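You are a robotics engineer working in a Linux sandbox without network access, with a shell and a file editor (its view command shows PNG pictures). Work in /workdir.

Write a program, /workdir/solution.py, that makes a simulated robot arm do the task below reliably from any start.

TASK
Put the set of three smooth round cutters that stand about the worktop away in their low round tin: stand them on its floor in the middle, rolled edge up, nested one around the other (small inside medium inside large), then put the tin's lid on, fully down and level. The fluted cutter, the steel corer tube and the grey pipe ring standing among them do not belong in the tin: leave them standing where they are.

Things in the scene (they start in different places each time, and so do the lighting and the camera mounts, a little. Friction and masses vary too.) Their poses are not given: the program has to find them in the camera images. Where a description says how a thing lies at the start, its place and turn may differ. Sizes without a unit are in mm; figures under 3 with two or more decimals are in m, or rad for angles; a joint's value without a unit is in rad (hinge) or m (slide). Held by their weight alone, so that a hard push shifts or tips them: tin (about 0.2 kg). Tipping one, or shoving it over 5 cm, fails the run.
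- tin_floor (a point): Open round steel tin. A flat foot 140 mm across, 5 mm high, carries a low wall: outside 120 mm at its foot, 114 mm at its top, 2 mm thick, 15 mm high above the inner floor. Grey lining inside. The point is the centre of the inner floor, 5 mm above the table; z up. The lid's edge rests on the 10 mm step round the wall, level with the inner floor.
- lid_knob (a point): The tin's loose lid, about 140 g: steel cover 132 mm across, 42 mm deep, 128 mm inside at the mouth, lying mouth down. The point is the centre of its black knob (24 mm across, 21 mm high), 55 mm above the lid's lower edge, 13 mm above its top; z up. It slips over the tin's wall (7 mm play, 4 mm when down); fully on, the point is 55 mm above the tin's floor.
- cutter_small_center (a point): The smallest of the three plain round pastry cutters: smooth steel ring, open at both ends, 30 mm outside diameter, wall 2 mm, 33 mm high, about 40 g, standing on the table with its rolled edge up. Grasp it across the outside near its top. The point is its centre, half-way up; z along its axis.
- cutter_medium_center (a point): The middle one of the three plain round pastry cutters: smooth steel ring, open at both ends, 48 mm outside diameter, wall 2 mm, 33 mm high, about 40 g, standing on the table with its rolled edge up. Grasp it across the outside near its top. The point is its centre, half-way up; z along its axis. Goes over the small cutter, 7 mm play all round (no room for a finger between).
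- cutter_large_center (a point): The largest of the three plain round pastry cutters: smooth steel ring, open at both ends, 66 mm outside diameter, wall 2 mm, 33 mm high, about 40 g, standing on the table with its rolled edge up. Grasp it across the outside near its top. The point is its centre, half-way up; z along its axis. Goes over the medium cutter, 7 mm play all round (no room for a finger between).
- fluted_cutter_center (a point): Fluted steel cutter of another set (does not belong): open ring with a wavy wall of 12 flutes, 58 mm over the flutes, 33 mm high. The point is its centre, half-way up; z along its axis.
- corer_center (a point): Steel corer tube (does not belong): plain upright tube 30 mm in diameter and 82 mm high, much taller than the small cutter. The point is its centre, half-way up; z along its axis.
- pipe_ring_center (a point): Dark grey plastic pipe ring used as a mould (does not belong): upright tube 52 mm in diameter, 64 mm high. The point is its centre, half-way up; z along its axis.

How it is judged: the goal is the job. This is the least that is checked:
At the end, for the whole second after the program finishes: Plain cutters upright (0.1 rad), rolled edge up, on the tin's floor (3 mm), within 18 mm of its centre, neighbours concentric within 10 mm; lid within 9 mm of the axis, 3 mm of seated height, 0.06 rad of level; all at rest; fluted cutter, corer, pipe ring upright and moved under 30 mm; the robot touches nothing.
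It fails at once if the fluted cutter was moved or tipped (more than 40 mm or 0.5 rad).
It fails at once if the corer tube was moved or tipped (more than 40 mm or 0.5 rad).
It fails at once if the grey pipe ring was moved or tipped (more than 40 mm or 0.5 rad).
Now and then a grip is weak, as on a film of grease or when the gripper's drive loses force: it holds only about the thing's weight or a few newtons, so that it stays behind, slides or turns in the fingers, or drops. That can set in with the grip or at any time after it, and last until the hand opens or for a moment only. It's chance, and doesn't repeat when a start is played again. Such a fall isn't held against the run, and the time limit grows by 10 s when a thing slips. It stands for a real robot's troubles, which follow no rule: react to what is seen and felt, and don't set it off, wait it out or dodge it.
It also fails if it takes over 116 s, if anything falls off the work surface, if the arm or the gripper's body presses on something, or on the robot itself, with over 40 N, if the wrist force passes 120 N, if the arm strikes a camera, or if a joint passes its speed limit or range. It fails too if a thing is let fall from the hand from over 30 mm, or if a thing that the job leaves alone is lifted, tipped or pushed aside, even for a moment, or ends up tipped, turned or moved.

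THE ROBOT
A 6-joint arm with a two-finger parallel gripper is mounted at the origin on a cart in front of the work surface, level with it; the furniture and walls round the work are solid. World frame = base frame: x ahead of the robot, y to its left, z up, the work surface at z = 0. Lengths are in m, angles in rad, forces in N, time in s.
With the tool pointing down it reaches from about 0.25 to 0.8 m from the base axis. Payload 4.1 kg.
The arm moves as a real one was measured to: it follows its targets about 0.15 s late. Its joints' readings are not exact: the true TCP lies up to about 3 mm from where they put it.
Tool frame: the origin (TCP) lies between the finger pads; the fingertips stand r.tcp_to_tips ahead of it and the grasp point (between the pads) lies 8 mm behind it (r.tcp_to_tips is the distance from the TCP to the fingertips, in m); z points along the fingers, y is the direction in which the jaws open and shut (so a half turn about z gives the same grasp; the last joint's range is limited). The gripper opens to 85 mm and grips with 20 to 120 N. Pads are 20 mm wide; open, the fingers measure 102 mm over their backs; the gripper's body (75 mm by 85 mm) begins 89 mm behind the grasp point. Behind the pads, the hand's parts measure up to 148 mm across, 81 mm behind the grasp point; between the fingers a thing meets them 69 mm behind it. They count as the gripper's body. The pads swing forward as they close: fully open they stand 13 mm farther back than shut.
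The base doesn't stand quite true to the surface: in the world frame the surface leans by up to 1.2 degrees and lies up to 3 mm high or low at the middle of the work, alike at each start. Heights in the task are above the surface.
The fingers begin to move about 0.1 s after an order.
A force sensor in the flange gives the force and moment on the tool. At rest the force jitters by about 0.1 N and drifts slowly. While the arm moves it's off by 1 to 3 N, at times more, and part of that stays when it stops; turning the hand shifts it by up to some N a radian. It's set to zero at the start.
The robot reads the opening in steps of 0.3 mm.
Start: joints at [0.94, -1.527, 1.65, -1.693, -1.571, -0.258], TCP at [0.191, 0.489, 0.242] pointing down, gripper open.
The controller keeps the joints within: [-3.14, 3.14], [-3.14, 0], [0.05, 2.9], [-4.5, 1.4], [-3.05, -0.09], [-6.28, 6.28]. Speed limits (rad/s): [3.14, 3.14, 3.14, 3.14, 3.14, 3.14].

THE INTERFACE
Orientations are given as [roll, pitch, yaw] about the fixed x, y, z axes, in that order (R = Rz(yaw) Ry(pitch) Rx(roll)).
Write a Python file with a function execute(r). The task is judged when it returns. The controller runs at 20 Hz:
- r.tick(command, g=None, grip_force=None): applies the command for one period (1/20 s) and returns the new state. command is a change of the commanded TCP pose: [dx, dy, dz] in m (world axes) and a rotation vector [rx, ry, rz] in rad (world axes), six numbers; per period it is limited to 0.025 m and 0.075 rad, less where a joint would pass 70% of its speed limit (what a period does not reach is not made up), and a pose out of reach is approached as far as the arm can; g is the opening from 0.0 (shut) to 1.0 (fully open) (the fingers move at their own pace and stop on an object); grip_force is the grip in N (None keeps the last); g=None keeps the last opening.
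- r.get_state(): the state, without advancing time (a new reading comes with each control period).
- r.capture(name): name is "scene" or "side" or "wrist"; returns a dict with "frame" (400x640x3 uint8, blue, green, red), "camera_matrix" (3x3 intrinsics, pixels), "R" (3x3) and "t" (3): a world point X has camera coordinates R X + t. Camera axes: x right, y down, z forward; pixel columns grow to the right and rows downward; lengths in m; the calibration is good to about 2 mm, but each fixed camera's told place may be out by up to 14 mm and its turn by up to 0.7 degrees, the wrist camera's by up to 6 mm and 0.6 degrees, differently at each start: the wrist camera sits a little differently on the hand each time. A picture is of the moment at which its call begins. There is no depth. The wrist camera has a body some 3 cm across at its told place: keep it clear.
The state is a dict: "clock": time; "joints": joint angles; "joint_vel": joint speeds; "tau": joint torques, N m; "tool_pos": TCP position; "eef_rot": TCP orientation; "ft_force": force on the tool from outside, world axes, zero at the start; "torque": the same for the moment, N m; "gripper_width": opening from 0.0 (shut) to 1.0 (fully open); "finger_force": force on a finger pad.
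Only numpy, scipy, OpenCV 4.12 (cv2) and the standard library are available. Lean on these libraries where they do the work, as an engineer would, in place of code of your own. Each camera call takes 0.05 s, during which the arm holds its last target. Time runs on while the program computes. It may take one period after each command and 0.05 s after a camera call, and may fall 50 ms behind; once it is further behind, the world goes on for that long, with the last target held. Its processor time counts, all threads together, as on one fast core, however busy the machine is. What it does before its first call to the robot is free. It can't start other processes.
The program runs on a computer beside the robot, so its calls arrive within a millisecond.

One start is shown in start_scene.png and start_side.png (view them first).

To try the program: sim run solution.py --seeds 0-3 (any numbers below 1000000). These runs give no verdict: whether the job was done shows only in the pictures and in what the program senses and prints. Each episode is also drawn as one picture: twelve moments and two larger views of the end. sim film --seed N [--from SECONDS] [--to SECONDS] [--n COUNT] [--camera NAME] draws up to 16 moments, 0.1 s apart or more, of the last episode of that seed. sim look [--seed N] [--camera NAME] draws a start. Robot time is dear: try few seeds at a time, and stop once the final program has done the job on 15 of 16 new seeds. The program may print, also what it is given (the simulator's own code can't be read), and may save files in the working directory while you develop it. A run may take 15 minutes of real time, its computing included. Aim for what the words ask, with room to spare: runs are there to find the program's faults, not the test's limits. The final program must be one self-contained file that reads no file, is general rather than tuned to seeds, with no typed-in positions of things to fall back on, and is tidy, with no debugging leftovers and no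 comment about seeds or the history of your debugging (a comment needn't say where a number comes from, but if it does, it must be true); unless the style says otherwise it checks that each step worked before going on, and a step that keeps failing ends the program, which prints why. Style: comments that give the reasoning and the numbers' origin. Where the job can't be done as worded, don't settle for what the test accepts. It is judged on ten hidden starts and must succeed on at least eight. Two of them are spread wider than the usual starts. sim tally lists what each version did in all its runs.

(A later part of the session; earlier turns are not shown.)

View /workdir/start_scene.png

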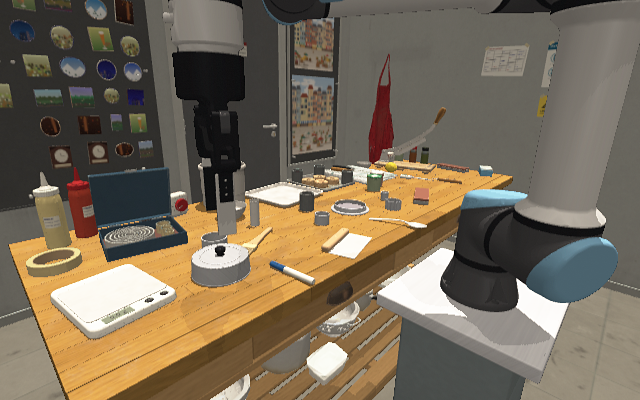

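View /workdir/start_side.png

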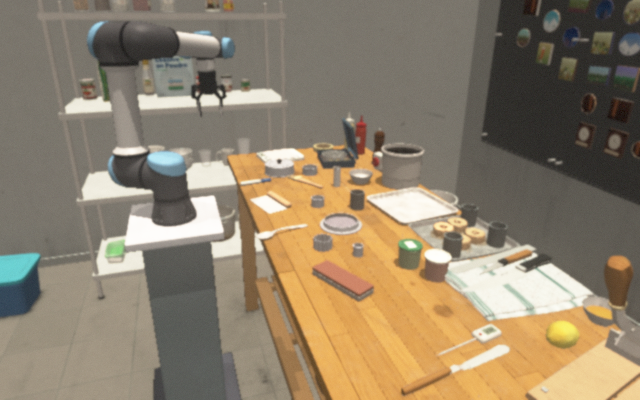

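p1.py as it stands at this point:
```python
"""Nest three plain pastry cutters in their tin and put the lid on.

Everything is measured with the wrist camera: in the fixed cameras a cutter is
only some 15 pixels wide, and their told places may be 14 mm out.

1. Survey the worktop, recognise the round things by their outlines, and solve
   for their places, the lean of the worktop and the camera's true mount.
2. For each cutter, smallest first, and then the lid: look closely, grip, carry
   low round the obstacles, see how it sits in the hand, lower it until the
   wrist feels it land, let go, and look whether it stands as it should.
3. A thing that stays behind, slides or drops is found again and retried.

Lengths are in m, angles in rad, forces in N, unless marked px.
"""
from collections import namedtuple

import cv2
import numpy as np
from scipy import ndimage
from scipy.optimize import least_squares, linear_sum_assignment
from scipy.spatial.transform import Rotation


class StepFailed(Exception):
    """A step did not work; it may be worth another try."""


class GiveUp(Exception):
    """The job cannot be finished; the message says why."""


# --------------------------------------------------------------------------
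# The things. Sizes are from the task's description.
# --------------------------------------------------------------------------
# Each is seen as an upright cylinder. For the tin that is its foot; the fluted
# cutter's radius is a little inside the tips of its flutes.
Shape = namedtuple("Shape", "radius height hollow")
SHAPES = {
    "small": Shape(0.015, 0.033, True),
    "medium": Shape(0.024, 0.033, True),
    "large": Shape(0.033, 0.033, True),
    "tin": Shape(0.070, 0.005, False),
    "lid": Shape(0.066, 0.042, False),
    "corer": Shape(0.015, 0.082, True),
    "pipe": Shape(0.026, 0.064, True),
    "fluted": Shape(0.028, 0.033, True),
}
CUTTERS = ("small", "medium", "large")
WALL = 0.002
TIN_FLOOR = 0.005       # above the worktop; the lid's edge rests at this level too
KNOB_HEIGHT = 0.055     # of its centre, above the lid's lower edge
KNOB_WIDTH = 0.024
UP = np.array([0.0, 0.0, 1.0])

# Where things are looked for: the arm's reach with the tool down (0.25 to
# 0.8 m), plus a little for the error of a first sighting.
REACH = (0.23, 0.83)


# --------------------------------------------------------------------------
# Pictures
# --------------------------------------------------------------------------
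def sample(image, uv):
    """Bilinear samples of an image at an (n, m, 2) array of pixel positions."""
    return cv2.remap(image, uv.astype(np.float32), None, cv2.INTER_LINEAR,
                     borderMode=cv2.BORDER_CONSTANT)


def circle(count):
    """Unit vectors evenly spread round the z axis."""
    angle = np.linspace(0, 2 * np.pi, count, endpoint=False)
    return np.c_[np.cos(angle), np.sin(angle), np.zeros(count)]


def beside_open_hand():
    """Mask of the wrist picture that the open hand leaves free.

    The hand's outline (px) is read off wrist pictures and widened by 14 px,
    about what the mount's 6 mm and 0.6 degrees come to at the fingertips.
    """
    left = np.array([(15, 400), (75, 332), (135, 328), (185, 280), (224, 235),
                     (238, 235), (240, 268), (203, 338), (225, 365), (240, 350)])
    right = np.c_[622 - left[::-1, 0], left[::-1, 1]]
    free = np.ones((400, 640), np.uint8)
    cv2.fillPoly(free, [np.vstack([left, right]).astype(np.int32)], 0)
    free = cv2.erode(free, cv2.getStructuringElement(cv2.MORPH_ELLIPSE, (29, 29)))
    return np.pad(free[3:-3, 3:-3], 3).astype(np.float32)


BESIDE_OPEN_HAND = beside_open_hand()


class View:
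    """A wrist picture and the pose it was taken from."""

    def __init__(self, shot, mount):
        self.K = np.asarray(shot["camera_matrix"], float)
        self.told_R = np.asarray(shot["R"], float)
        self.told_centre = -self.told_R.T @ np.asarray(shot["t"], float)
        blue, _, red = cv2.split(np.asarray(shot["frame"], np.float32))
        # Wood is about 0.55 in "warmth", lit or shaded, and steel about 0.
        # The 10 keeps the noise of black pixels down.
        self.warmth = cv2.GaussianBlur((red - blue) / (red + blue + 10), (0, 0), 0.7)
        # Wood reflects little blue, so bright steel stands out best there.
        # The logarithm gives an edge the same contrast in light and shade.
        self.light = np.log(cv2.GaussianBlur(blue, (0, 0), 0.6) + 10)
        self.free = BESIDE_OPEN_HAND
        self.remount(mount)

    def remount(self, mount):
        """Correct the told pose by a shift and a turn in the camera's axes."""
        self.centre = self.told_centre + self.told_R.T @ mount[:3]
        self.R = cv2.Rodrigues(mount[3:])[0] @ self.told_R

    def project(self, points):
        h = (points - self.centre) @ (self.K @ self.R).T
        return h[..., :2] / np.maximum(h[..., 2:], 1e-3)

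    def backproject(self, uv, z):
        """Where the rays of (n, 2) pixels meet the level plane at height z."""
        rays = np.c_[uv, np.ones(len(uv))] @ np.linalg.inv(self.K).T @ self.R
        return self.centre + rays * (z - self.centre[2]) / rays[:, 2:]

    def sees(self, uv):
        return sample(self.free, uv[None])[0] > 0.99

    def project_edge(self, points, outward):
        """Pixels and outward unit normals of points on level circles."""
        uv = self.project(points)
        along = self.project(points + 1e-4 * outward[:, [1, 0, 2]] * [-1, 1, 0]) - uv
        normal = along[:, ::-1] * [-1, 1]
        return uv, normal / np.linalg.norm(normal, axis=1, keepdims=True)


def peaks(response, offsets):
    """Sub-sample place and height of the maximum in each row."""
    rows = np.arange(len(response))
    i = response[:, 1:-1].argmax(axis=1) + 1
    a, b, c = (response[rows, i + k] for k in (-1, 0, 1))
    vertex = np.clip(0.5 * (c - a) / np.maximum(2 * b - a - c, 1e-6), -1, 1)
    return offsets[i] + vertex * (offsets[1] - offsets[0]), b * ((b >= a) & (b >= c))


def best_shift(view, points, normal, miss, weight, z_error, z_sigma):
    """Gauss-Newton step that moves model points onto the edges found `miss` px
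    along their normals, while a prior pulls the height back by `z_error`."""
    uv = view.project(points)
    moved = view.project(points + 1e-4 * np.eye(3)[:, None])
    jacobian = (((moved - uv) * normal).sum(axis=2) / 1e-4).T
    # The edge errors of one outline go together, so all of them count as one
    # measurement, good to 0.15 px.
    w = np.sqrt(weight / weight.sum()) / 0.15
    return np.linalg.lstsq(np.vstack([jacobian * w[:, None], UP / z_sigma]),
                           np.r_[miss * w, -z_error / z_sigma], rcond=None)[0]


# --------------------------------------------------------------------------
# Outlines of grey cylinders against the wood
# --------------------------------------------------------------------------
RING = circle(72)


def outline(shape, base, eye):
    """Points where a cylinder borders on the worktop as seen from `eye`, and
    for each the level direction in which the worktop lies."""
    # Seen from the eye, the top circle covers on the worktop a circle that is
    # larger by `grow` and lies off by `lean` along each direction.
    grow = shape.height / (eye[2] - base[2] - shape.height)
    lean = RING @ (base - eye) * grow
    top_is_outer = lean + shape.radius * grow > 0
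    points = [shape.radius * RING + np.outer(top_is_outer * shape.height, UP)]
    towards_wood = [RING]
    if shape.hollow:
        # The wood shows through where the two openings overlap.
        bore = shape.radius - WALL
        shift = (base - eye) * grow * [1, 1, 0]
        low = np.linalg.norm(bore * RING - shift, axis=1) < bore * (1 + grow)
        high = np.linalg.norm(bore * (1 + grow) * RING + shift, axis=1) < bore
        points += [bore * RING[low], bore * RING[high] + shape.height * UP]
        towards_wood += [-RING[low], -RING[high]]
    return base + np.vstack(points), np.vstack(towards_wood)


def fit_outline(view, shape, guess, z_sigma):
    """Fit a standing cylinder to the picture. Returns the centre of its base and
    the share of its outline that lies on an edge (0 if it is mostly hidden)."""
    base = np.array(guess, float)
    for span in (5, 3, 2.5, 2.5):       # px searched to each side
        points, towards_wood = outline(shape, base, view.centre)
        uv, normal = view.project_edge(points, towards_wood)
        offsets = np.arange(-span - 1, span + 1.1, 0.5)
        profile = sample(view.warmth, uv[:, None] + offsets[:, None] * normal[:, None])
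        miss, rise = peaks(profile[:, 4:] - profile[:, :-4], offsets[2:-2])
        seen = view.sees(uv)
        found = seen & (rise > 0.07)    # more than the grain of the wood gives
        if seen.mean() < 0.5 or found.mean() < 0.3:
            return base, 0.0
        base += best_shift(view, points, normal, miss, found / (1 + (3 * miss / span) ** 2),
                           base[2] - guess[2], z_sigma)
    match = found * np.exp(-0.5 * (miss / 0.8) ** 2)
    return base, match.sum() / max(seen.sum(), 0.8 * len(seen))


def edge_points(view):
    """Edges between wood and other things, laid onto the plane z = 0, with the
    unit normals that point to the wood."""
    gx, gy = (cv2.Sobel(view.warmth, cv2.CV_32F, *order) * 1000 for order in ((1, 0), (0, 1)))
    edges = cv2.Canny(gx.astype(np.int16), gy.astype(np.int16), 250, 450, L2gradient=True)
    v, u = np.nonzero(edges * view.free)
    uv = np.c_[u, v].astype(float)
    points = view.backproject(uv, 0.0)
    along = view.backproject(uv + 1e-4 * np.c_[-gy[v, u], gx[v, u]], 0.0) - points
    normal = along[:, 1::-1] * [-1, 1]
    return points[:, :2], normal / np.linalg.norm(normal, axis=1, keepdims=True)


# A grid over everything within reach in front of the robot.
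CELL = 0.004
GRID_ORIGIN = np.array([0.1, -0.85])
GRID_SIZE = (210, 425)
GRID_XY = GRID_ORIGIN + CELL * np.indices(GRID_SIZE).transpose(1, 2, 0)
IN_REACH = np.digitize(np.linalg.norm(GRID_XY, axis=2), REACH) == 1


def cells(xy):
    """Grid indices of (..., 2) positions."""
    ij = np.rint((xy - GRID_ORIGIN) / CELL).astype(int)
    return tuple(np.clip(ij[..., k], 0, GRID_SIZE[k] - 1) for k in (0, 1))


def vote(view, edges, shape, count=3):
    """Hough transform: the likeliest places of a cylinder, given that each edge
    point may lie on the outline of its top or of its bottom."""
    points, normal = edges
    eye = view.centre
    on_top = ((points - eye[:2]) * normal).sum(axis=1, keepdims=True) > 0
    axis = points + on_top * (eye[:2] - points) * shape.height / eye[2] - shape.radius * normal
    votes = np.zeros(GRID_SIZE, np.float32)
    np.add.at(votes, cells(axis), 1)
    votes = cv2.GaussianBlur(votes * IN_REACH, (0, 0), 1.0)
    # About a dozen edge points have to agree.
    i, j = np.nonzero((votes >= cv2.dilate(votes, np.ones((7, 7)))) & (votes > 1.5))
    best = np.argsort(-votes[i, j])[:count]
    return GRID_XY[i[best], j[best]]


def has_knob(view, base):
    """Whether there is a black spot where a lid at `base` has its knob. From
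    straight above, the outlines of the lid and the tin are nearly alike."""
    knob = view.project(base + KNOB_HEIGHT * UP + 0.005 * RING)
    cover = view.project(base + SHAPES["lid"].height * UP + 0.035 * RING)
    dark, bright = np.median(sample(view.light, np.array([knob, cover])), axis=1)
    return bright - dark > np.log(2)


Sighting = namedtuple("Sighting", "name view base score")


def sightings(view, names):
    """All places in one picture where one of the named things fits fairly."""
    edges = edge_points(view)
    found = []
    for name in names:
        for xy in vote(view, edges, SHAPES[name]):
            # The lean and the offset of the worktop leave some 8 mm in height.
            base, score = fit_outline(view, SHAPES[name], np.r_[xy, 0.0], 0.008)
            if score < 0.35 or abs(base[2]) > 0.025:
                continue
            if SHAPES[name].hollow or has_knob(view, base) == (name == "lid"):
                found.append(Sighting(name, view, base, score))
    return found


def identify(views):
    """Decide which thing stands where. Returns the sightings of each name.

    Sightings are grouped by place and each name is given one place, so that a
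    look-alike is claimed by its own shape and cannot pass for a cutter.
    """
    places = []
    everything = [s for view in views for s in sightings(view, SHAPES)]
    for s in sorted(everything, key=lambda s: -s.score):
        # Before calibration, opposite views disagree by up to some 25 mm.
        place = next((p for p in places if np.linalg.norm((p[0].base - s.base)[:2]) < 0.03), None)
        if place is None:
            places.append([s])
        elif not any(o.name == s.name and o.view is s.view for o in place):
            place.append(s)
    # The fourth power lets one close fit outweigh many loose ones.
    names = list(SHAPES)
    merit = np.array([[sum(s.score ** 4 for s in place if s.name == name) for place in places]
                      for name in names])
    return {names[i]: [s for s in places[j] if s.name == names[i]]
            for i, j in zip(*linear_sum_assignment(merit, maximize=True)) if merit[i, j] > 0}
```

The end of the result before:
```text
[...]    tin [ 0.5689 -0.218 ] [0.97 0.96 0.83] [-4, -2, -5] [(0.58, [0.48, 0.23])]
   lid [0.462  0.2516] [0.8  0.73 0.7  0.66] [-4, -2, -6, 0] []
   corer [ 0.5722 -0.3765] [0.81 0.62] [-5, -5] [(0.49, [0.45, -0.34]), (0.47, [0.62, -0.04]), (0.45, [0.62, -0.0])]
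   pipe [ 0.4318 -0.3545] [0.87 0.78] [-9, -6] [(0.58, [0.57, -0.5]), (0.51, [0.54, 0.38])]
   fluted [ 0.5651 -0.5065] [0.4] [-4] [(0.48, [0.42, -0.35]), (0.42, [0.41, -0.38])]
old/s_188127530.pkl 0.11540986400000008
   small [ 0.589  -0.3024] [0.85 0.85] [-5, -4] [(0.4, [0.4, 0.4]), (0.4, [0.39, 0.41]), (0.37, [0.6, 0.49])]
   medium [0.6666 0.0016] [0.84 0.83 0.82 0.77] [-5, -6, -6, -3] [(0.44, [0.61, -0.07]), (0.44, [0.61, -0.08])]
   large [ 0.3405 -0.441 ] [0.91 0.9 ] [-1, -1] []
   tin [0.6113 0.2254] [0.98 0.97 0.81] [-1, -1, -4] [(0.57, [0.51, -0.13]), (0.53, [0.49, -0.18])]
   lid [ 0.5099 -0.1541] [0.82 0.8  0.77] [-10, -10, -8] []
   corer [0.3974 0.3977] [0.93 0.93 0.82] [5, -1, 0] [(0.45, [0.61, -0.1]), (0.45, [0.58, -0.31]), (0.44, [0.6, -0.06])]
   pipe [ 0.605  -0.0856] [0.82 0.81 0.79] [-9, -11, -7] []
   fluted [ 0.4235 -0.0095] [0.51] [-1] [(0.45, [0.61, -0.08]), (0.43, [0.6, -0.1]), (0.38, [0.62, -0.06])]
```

```bash
cd /workdir; python3 - <<'E'
s=open('p1.py').read()
s=s.replace('''    "fluted": Shape(0.028, 0.033, True),\n''','')
s=s.replace('''For the tin that is its foot; the fluted
# cutter's radius is a little inside the tips of its flutes.''','''For the tin that is its foot. The fluted
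# cutter's wavy outline fits no cylinder, so it is just one more obstacle.''')
open('p1.py','w').write(s)
E
cat > p2.py <<'E'


# --------------------------------------------------------------------------
# The worktop: calibration and obstacles
# --------------------------------------------------------------------------
GOOD_FIT = 0.7          # true outlines score 0.7 to 0.98, a wrong size under 0.65
WORK_MIDDLE = np.array([0.5, 0.0])      # about the middle of the arm's reach


def surface_height(plane, xy):
    return plane[0] + (xy[..., :2] - WORK_MIDDLE) @ plane[1:]


def calibrate(seen):
    """Bundle adjustment: the camera mount, worktop plane and places of the things
    with which all sightings agree best. Also returns the rms misfit in px."""
    names = list(seen)
    marks = []
    for k, name in enumerate(names):
        middle = SHAPES[name].height / 2 * UP
        marks += [(k, s.view, middle, s.view.project(s.base + middle))
                  for s in seen[name] if s.score >= min(GOOD_FIT, seen[name][0].score)]

    def unpack(x):
        xy = x[9:].reshape(-1, 2)
        return x[:6], x[6:9], np.c_[xy, surface_height(x[6:9], xy)]

    def misfit(x):
        mount, _, bases = unpack(x)
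        for view in {mark[1] for mark in marks}:
            view.remount(mount)
        return np.ravel([view.project(bases[k] + middle) - uv for k, view, middle, uv in marks])

    # Priors from the stated limits: mount 6 mm and 0.6 degrees, worktop 3 mm and
    # 1.2 degrees. A sighting is good to about 0.5 px, joint errors included.
    sigma = np.r_[[0.004] * 3, [0.007] * 3, 0.003, 0.015, 0.015]
    start = np.concatenate([np.zeros(9)] + [seen[name][0].base[:2] for name in names])
    x = least_squares(lambda x: np.r_[misfit(x) / 0.5, x[:9] / sigma], start,
                      loss="soft_l1", f_scale=2.0, x_scale=0.005).x
    mount, plane, bases = unpack(x)
    return mount, plane, dict(zip(names, bases)), np.sqrt(np.mean(misfit(x) ** 2))


def height_map(views, plane):
    """Height of whatever stands on each grid cell, by space carving: a point is
    empty if bare wood is seen through it. This errs on the high side."""
    levels = np.array([0.005, 0.015, 0.025, 0.035, 0.05, 0.065, 0.08, 0.1, 0.12, 0.15])
    xy = GRID_XY[IN_REACH]
    ground = np.c_[xy, surface_height(plane, xy)]
    # Most of each picture is wood. Eroding keeps the thin walls of rings.
    wood_level = np.percentile([view.warmth[::8, ::8] for view in views], 75)
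    woods = [cv2.erode((view.warmth > 0.75 * wood_level).astype(np.uint8), np.ones((5, 5)))
             for view in views]
    height = np.zeros(len(xy))
    solid = np.arange(len(xy))
    for level, top in zip(levels[:-1], levels[1:]):
        through, looks = np.zeros((2, len(solid)), int)
        for view, wood in zip(views, woods):
            uv = np.rint(view.project(ground[solid] + level * UP))
            u, v = np.clip(uv, 0, np.array(wood.shape[::-1]) - 1).astype(int).T
            visible = view.free[v, u] > 0
            looks += visible
            through += visible & (wood[v, u] > 0)
        # Haze on the lens can make steel look like wood, so one view among
        # several is not believed. What no view covers stays solid.
        solid = solid[through < np.where(looks > 2, 2, 1)]
        height[solid] = top
    grid = np.zeros(GRID_SIZE)
    grid[IN_REACH] = height
    return grid
E
cat > t3.py <<'E'
exec(open('p1.py').read()+open('p2.py').read())
import pickle,glob,time
np.set_printoptions(precision=2,suppress=True,linewidth=200)
H=[];L=[];F=[]
for k,f in enumerate(sorted(glob.glob('data/s_*'))):
  o,_=pickle.load(open(f,'rb'))
  V=[View(c,np.zeros(6)) for c in o]
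  I=identify(V);t=time.process_time(); m,pl,B,rms=calibrate(I);t1=time.process_time()
  h=height_map(V,pl);print(m[:3]*1000,np.degrees(m[3:]),pl[0]*1000,np.degrees(pl[1:]),rms,t1-t,time.process_time()-t1)
  for n in I: print('   ',n,np.array([(fit_outline(s.view,SHAPES[n],B[n],.0005)[0]-B[n])[:2]*1000 for s in I[n]]).round(1).tolist(),np.array([fit_outline(s.view,SHAPES[n],B[n],.02)[0][2]-B[n][2] for s in I[n]]).round(3)*1000)
  H.append(cv2.resize(cv2.applyColorMap((h[::-1,::-1]/.15*255).astype(np.uint8),cv2.COLORMAP_JET),None,fx=2,fy=2,interpolation=0))
  row=[]
  for s in I['lid'][:4]:
    c=o[V.index(s.view)];u=s.view.project(B['lid']+.02*UP)
    z=cv2.resize(cv2.getRectSubPix(c['frame'],(160,130),tuple(u)),None,fx=3,fy=3,interpolation=cv2.INTER_CUBIC)
    for hh in (0,.042):
      for p in s.view.project(B['lid']+hh*UP+.066*RING[::2]): cv2.circle(z,tuple(np.rint((p-u+[80,65])*3-.5).astype(int)),1,(0,255,0),-1)
    row.append(z)
  L.append(np.hstack(row))
  c=o[0];s=c['s'];Rt=Rotation.from_euler('xyz',s['eef_rot']).as_matrix()
  z=cv2.resize(np.median([c['frame'] for c in o],0).astype(np.uint8)[215:300,190:430],None,fx=4,fy=4,interpolation=cv2.INTER_CUBIC)
  for sy in(-1,1):
   for sx in (-1,1):
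    u=V[0].project(s['tool_pos']+Rt@[.010*sx,.0425*sy,-.002]);cv2.circle(z,tuple(((u-[190,215]+.5)*4).astype(int)),2,(0,255,0),-1)
  F.append(z)
g=lambda H:np.vstack([np.hstack(H[:2]),np.hstack(H[2:])])
cv2.imwrite('m.png',g(H));cv2.imwrite('m1.png',np.vstack(L[:3]));cv2.imwrite('m2.png',g(F))
E
python3 t3.py
```

View /workdir/m.png

View /workdir/m1.png

View /workdir/m2.png

```text
[-2.51  0.87 -5.2 ] [ 0.05 -0.47  0.73] 1.3038594975909208 [-1.1   0.42] 0.5820635635066805 0.07850455099999998 0.132406174
    small [[-0.4, -0.2], [-0.2, 0.9], [0.5, 0.1], [-0.1, -0.3]] [-5. -4. -4.  6.]
    medium [[-0.1, -0.6], [1.7, 0.1], [-0.1, 0.7], [-0.1, -0.1], [0.3, 0.1]] [-6. -4. -5. -8. -7.]
    large [[1.8, -1.6], [-0.1, -0.7], [0.0, 0.5], [-0.5, 0.1], [0.4, 0.3], [-0.2, 0.5]] [-5. -4. -3. -7. -4.  4.]
    tin [[-0.2, 0.1], [0.2, -0.4], [0.5, 0.5], [0.0, 0.5], [-0.3, -0.5], [0.5, 0.2]] [-1. -3. -3. -2. -2.  1.]
    lid [[0.4, 1.5], [-1.5, -1.7], [-0.4, 2.5], [0.8, -2.1], [0.7, -1.4], [0.6, 0.6]] [ -8.  -9. -15.  -8. -10.  -9.]
    corer [[-0.1, 0.3], [1.1, -1.1], [-0.8, 1.1], [-0.1, -0.2], [0.1, -0.1]] [-16.  -6. -13.  -3.  -4.]
    pipe [[0.4, -0.1], [-0.6, -0.2], [-0.1, -0.3], [-0.2, -0.2]] [ -8.  -5.  -7. -13.]
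[-3.62 -1.74  2.96] [-0.08 -0.45  0.87] 1.310856203944189 [-0.96  0.17] 0.49665889303453803 0.06149578500000019 0.12544730199999998
    small [[-0.1, 0.8], [-0.3, 0.7], [1.4, -0.7], [-1.0, -1.5]] [-3. -5.  0. -4.]
    medium [[1.7, -0.0], [-0.3, 0.2], [0.0, -0.7], [-0.2, -0.4], [0.6, 0.4]] [-4. -7. -9. -8. -7.]
    large [[0.8, -1.0], [-0.0, -0.1], [-0.1, -0.0], [-0.1, 0.4], [-0.4, -0.0], [0.6, 0.1]] [-2. -3. -4. -4. -6. -2.]
    tin [[0.3, 0.5], [0.2, -0.5], [-0.4, 0.2], [1.5, -0.7], [0.1, -0.0], [0.5, -0.5]] [-1. -2. -3. -1. -3. -6.]
    lid [[-0.8, -1.1], [-0.6, -1.8], [-0.2, 0.0], [1.1, -0.0], [-0.9, -0.6]] [ -4. -14.  -4.  -9.  -8.]
    corer [[0.5, 0.6], [-0.5, -0.3], [-1.0, 0.4], [0.5, -0.6], [0.1, -0.6]] [-5. -6. -4. -5. 13.]
    pipe [[-0.1, -0.0], [-2.9, -0.1]] [-7. -9.]
[-4.01  3.83 -1.93] [ 0.06 -0.44  1.31] 0.016253054975482184 [0.29 0.74] 0.5540343791111937 0.07355577399999991 0.11929088300000013
    small [[-0.2, -0.5], [-0.2, 1.2], [0.9, -1.2]] [-6. -5. -8.]
    medium [[0.4, 0.4], [-0.5, -1.4], [1.3, -0.6], [-0.3, 1.1], [-1.2, -0.0], [0.4, 2.0]] [ -2.  -3.  -2.  -4.  -5. -15.]
    large [[0.3, 0.2], [0.7, -0.3], [-0.4, -0.2], [-0.0, -0.2], [-0.5, -0.2], [0.3, -0.4]] [ -4.  -6.  -5.  -4.   3. -12.]
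    tin [[0.3, 0.5], [-0.1, -1.4], [-0.1, -0.7], [-0.3, -1.5]] [-4. -4. -9.  1.]
    lid [[-0.3, 1.5], [-0.6, -0.9], [1.1, -1.0], [-0.6, 0.2], [0.5, -0.9], [-1.7, 1.1]] [ -5.  -8.  -5. -10. -10.  -9.]
    corer [[0.4, 0.1], [0.1, 0.4], [-0.1, -0.0], [0.5, -0.4]] [-21.   6. -14.  -7.]
    pipe [[0.2, -0.7], [-0.0, -0.4], [0.2, -0.0], [0.0, -0.0], [-0.7, -0.3]] [ -9. -14. -10.  -5.  -7.]
[ 0.36 -0.73 -0.03] [-0.25 -0.15  0.79] 1.5429999469501072 [-1.28  0.37] 0.5188415512021758 0.07815189999999994 0.12081354599999994
    small [[-0.7, 0.1], [-0.5, 0.2], [-0.1, 0.3], [0.4, -0.4], [0.3, 0.4]] [-8. -6. -6. -6. -0.]
    medium [[0.2, 0.3], [0.1, 0.2], [-0.4, 0.1], [0.8, -1.3], [0.0, 0.2], [-0.1, 0.3]] [-5. -5. -6. -5.  4. -2.]
    large [[0.0, 0.1], [1.5, -0.8], [-0.0, 0.3], [-0.3, -0.5], [-0.2, 0.4], [-0.1, 0.3]] [-4. -4. -5. -2. -4.  1.]
    tin [[-0.4, 0.1], [0.8, 0.1], [-0.0, -0.1], [0.1, -0.1], [0.2, 0.4], [0.8, 1.5]] [-2. -4. -4. -4. -2. -4.]
    lid [[0.1, -0.1], [1.3, -2.6], [-0.5, 1.6], [-0.1, -1.7], [-1.2, 1.7], [0.6, -3.3]] [ -9.  -9. -11. -10. -10.  -9.]
    corer [[0.4, -0.0], [-0.4, 0.0], [0.1, -0.7], [0.4, 0.6], [0.0, 0.4]] [ -2.  -3.  -5.  -3. -15.]
    pipe [[-0.0, -0.2], [-0.4, -0.0], [0.3, 0.3], [0.7, -0.1], [-0.3, -0.3], [-1.2, 1.3], [-0.6, 1.4]] [-6. -9. -8. -6. -9. -9. -9.]
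```

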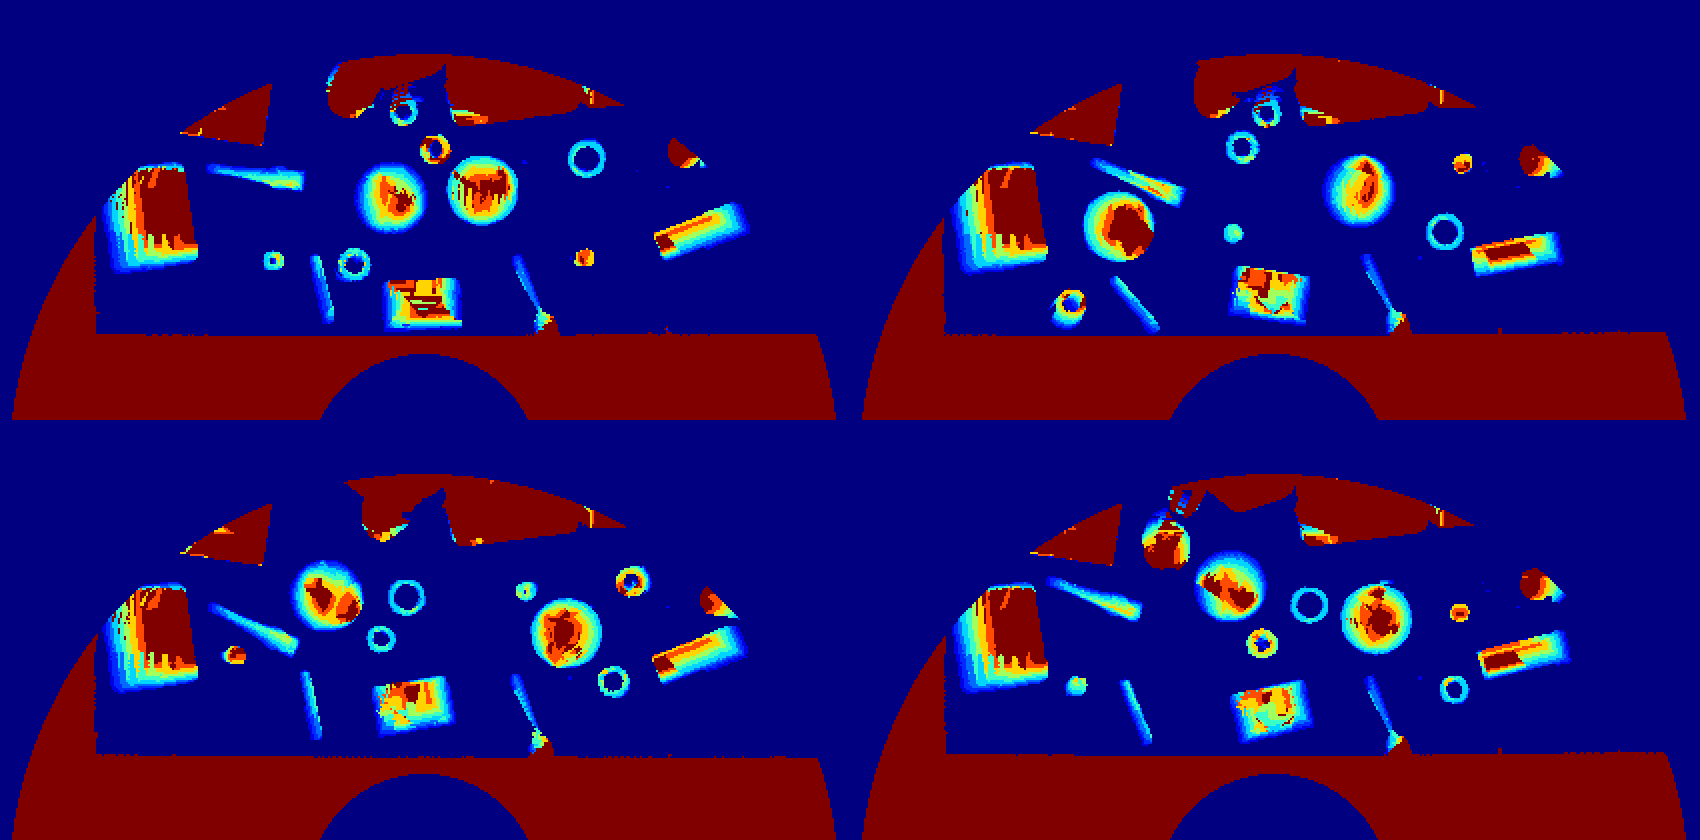

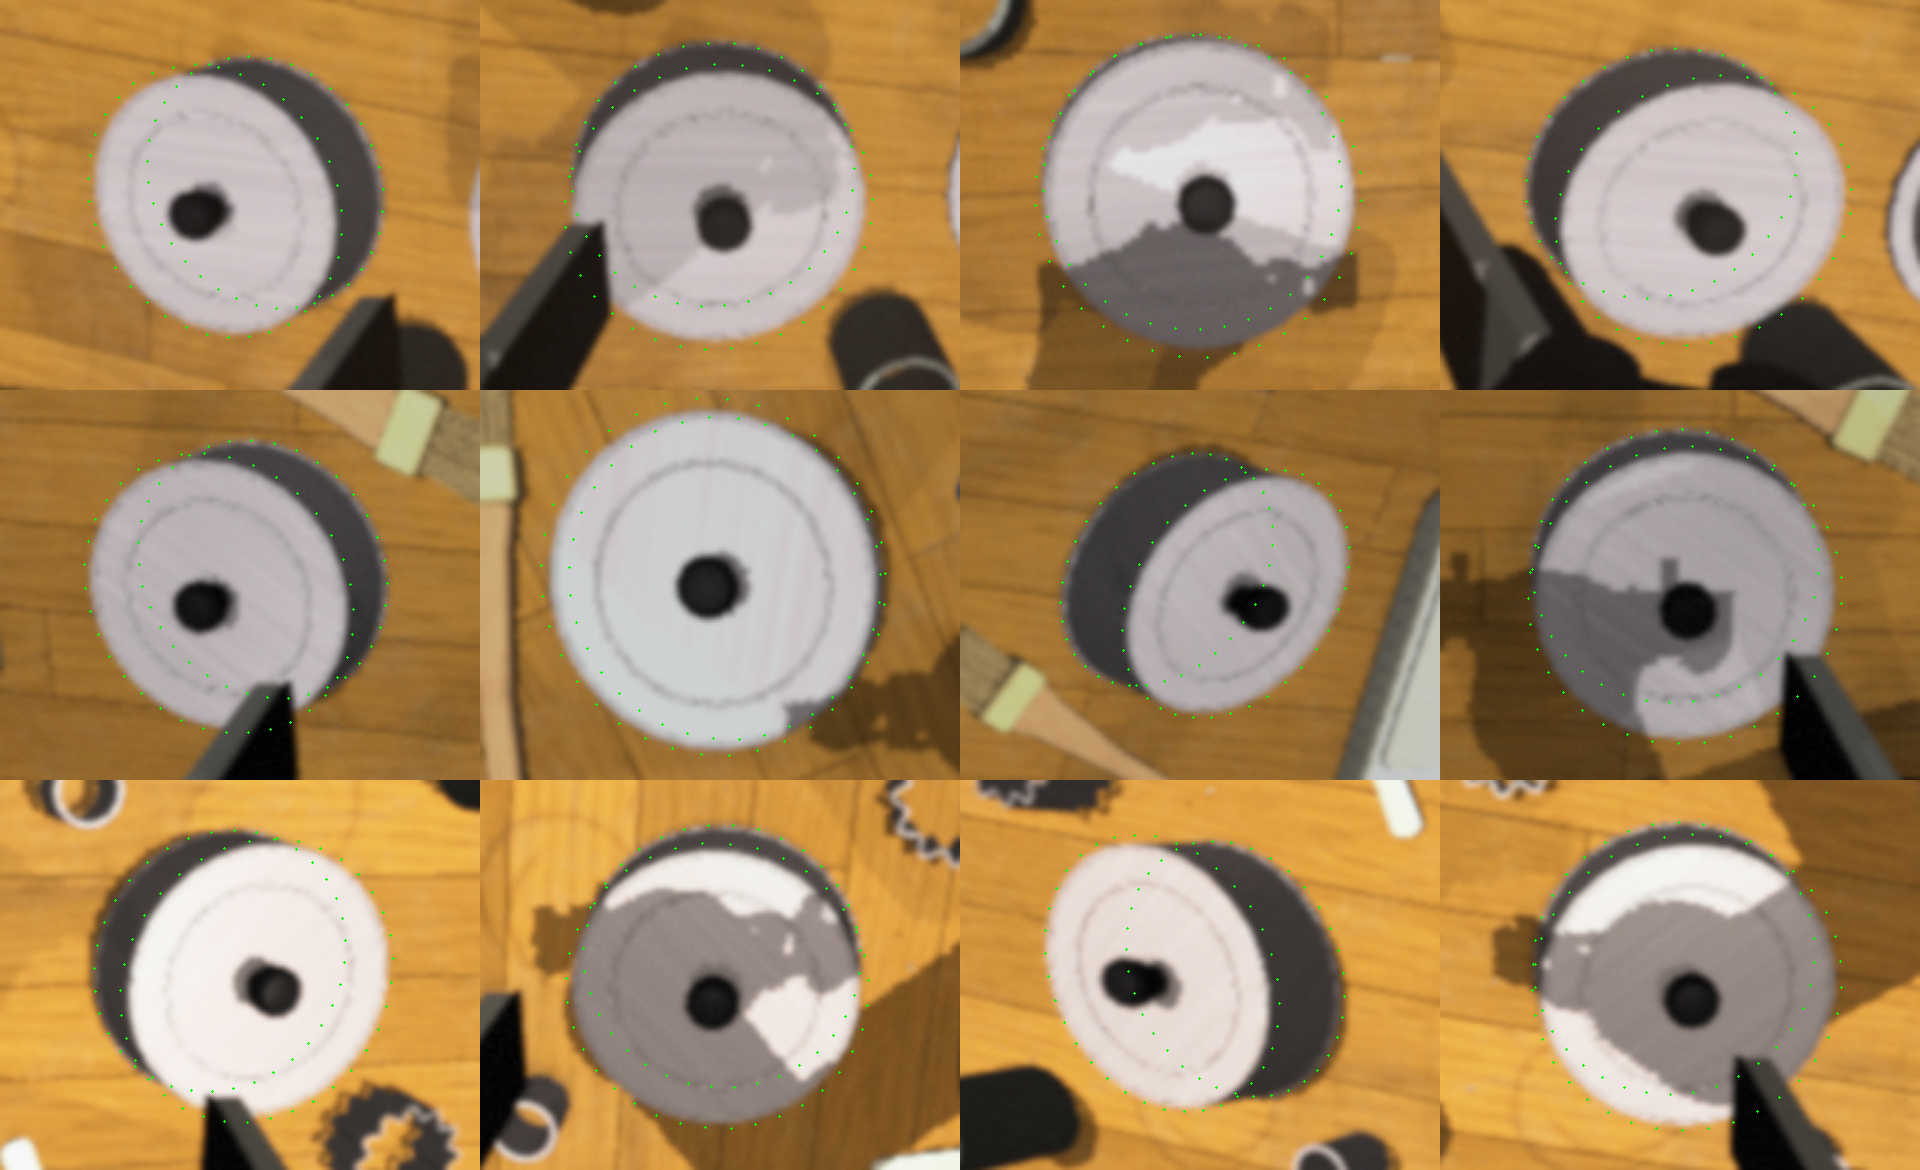

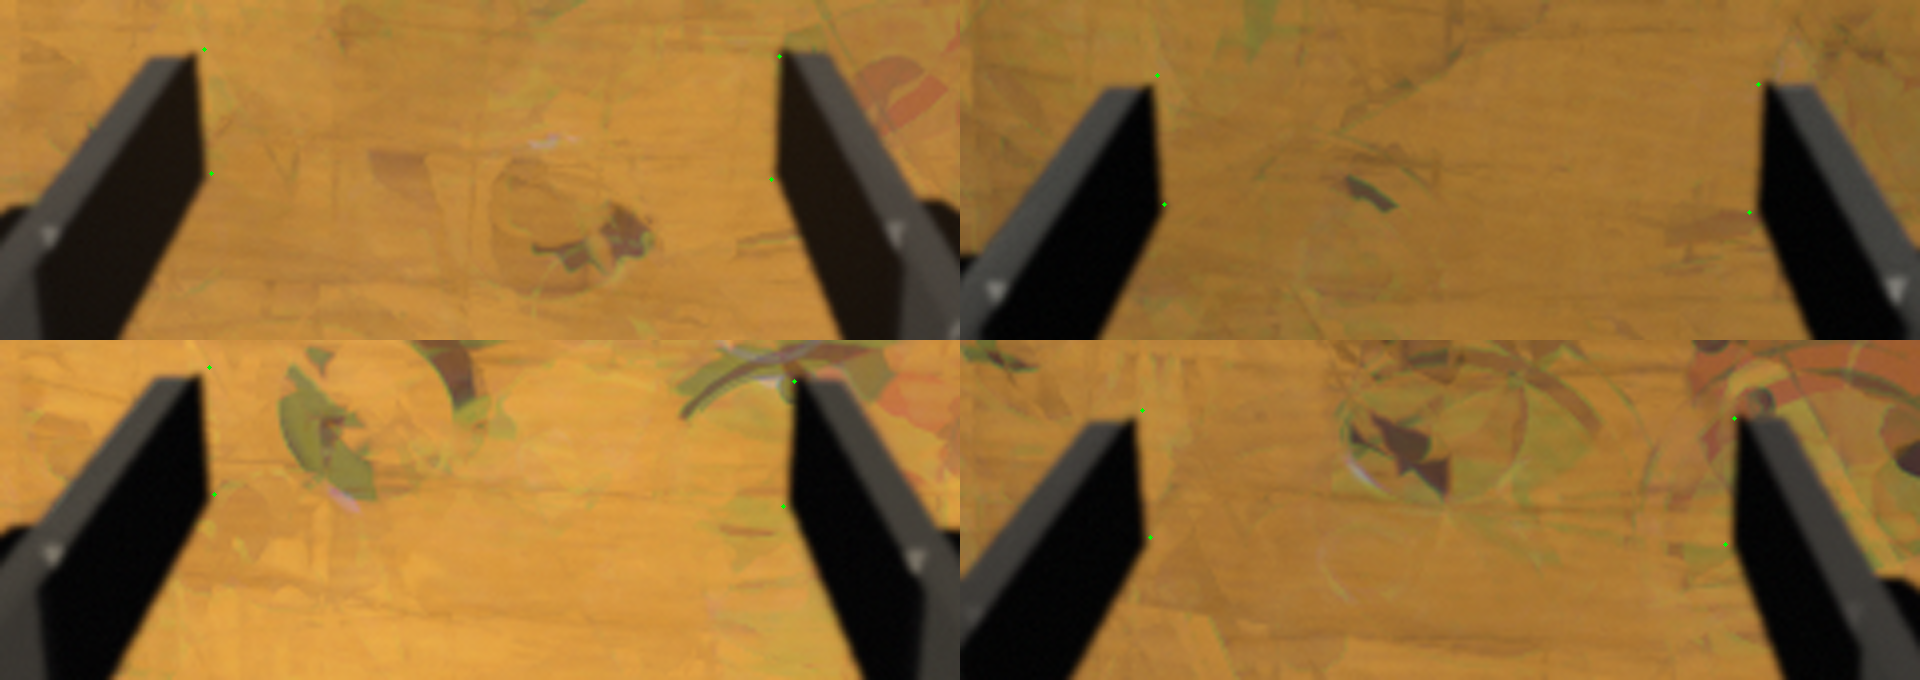

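```bash
cd /workdir; python3 - <<'E'
s=open('p1.py').read()
s=s.replace('''        """Correct the told pose by a shift and a turn in the camera's axes."""''','''        """Correct the told camera. `mount` holds a shift and a turn in the camera's
        axes, the lens's radial distortion and the error of its focal length."""''')
s=s.replace('''cv2.Rodrigues(mount[3:])[0] @ self.told_R
''','''cv2.Rodrigues(mount[3:6])[0] @ self.told_R
        self.distortion = mount[6]
        self.focal = self.K[0, 0] * (1 + mount[7])
''')
s=s.replace('''        h = (points - self.centre) @ (self.K @ self.R).T
        return h[..., :2] / np.maximum(h[..., 2:], 1e-3)
''','''        h = (points - self.centre) @ self.R.T
        xy = h[..., :2] / np.maximum(h[..., 2:], 1e-3)
        # The cap, beyond the picture's corners, keeps far points from folding back in.
        r2 = np.minimum((xy ** 2).sum(axis=-1, keepdims=True), 2.0)
        return self.K[:2, 2] + self.focal * xy * (1 + self.distortion * r2)
''')
s=s.replace('''        rays = np.c_[uv, np.ones(len(uv))] @ np.linalg.inv(self.K).T @ self.R
''','''        xy = bent = (uv - self.K[:2, 2]) / self.focal
        for _ in range(3):
            xy = bent / (1 + self.distortion * (xy ** 2).sum(axis=1, keepdims=True))
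        rays = np.c_[xy, np.ones(len(xy))] @ self.R
''')
s=s.replace('"radius height hollow")','"radius height hollow taper", defaults=[0.0])')
s=s.replace('Shape(0.066, 0.042, False)','Shape(0.066, 0.042, False, 0.003)')
s=s.replace('''    top_is_outer = lean + shape.radius * grow > 0
    points = [shape.radius * RING + np.outer(top_is_outer * shape.height, UP)]''','''    top_is_outer = lean + (shape.radius - shape.taper) * (1 + grow) > shape.radius
    points = [shape.radius * RING + top_is_outer[:, None] * (shape.height * UP - shape.taper * RING)]''')
s=s.replace('''    axis = points + on_top * (eye[:2] - points) * shape.height / eye[2] - shape.radius * normal''','''    axis = points - shape.radius * normal
    axis += on_top * ((eye[:2] - points) * shape.height / eye[2] + shape.taper * normal)''')
open('p1.py','w').write(s)
s=open('p2.py').read()
s=s.replace('x[9:]','x[11:]').replace('x[:6], x[6:9]','x[:8], x[8:11]').replace('x[6:9]','x[8:11]').replace('zeros(9)','zeros(11)').replace('x[:9]','x[:11]').replace('[0.007] * 3, 0.003','[0.007] * 3, 0.03, 0.01, 0.003')
open('p2.py','w').write(s)
s=open('t3.py').read()
s=s.replace('zeros(6)','zeros(8)').replace('np.degrees(m[3:])','np.degrees(m[3:6]),m[6:]*100')
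open('t3.py','w').write(s)
E
python3 t3.py
```

View /workdir/m2.png

```text
[-2.38  1.59 -5.6 ] [-0.05 -0.45  0.73] [0.26 0.06] 1.3471796065143478 [-1.11  0.38] 0.3213114816254865 0.15312322599999995 0.1986157850000001
    small [[-0.4, 0.0], [-0.3, 0.5], [0.6, 0.1], [-0.1, -0.4]] [-5. -5. -5.  6.]
    medium [[-0.2, -0.3], [1.6, -0.1], [-0.3, 0.4], [0.0, -0.2], [0.4, 0.1]] [-7. -5. -6. -8. -8.]
    large [[1.5, -1.0], [-0.1, -0.6], [0.1, 0.3], [-0.6, 0.2], [0.2, 0.0], [-0.2, 0.5]] [-7. -4. -3. -8. -4.  4.]
    tin [[-0.1, 0.1], [0.2, -0.4], [0.4, 0.3], [-0.1, 0.3], [-0.2, -0.3], [0.5, -0.1]] [-1. -3. -3. -2. -3.  0.]
    lid [[0.5, 0.4], [-1.3, -0.1], [0.8, 0.1], [0.1, -1.0], [-0.1, 0.6], [-0.4, -0.5]] [ 1.  0. -0. -1. -0. -1.]
    corer [[-0.0, 0.2], [1.1, -0.5], [-0.8, 0.9], [0.0, -0.1], [-0.0, -0.2]] [-16.  -7. -13.  -3.  -4.]
    pipe [[0.4, -0.0], [-0.7, -0.4], [-0.1, -0.3], [-0.3, -0.3]] [ -8.  -5.  -7. -13.]
[-3.85 -2.1   1.56] [-0.06 -0.47  0.88] [0.15 0.4 ] 1.3363788110523713 [-1.11  0.31] 0.36366011359377753 0.11918639399999997 0.1789587960000003
    small [[-0.4, 0.5], [-0.1, 0.4], [1.1, -0.6], [-0.6, -0.7]] [-3. -6. -0. -5.]
    medium [[1.5, -0.2], [-0.5, 0.1], [0.1, -0.5], [-0.0, -0.4], [0.6, 0.3]] [-4. -7. -9. -8. -8.]
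    large [[1.0, -0.6], [-0.1, -0.3], [-0.2, 0.0], [-0.1, 0.4], [-0.4, -0.1], [0.5, 0.1]] [-3. -3. -3. -3. -6. -1.]
    tin [[0.4, 0.4], [0.2, -0.5], [-0.4, 0.3], [1.5, -0.7], [0.2, -0.1], [0.4, -0.5]] [-1. -2. -3. -2. -4. -6.]
    lid [[0.7, 0.7], [0.1, -0.6], [-0.5, -1.0], [0.1, -0.5], [-0.1, 0.7]] [2. 3. 2. 1. 3.]
    corer [[0.4, 0.2], [-0.3, -0.2], [-1.0, 0.3], [0.5, -0.4], [0.0, -0.5]] [-4. -5. -3. -4. 14.]
    pipe [[-0.0, 0.0], [-2.1, 0.2]] [ -9. -11.]
[-4.19  3.82 -2.43] [ 0.06 -0.46  1.32] [0.2  0.08] 0.9199723555068359 [-0.43  0.54] 0.3754168834290565 0.12183021699999985 0.18969181199999996
    small [[-0.1, -0.5], [-0.2, 0.9], [0.7, -0.7]] [-7. -6. -9.]
    medium [[0.6, 0.2], [-0.3, -0.8], [1.1, -0.5], [-0.5, 0.8], [-1.0, 0.0], [0.1, 1.1]] [ -4.  -4.  -3.  -5.  -5. -17.]
    large [[0.2, 0.3], [0.8, -0.3], [-0.3, -0.3], [-0.1, -0.1], [-0.5, -0.2], [0.1, -0.7]] [ -4.  -5.  -6.  -5.   3. -13.]
    tin [[0.2, 0.2], [-0.2, -1.2], [0.0, -0.7], [-0.2, -0.8]] [-4. -3. -8.  2.]
    lid [[-0.0, -0.6], [0.6, -0.4], [0.8, 0.0], [-0.6, -0.4], [0.5, 0.2], [-1.0, 0.8]] [ 1.  0.  1.  0.  2. -0.]
    corer [[0.4, 0.2], [0.1, 0.4], [-0.1, -0.0], [0.5, -0.5]] [-21.   6. -15.  -8.]
    pipe [[0.3, -0.1], [-0.3, -0.6], [0.1, -0.3], [0.2, -0.1], [-1.1, 0.3]] [-10. -15. -10.  -6.  -9.]
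[ 0.31 -0.2  -1.6 ] [-0.33 -0.16  0.77] [0.13 0.4 ] 1.3155287255007588 [-1.17  0.34] 0.2998006054367207 0.12292202900000015 0.18727436600000003
    small [[-0.6, -0.1], [-0.4, 0.2], [-0.2, 0.2], [0.5, -0.2], [0.1, 0.3]] [-8. -6. -6. -5.  1.]
    medium [[0.3, 0.2], [0.0, 0.1], [-0.4, -0.0], [0.7, -0.7], [-0.0, 0.2], [0.1, 0.4]] [-5. -5. -6. -6.  4. -2.]
    large [[-0.1, 0.3], [1.3, -0.6], [-0.1, 0.1], [-0.4, -0.5], [-0.1, 0.2], [0.0, 0.3]] [-4. -5. -6. -2. -4.  1.]
    tin [[-0.2, 0.1], [0.6, 0.1], [0.1, -0.2], [0.1, 0.0], [0.1, 0.4], [0.8, 0.9]] [-2. -4. -4. -4. -3. -4.]
    lid [[0.7, 0.3], [0.4, -0.4], [0.5, 0.6], [-1.3, 0.5], [-0.1, -0.7], [-0.4, -0.6]] [-1. -1. -0. -0. -0. -1.]
    corer [[0.3, -0.1], [-0.5, 0.2], [0.1, -0.7], [0.4, 0.4], [0.1, 0.2]] [ -2.  -3.  -5.  -2. -14.]
    pipe [[-0.1, -0.1], [-0.4, 0.1], [0.4, 0.2], [0.7, -0.1], [-0.3, -0.4], [-1.1, 1.1], [-0.4, 0.9]] [-6. -9. -8. -6. -9. -9. -9.]
```

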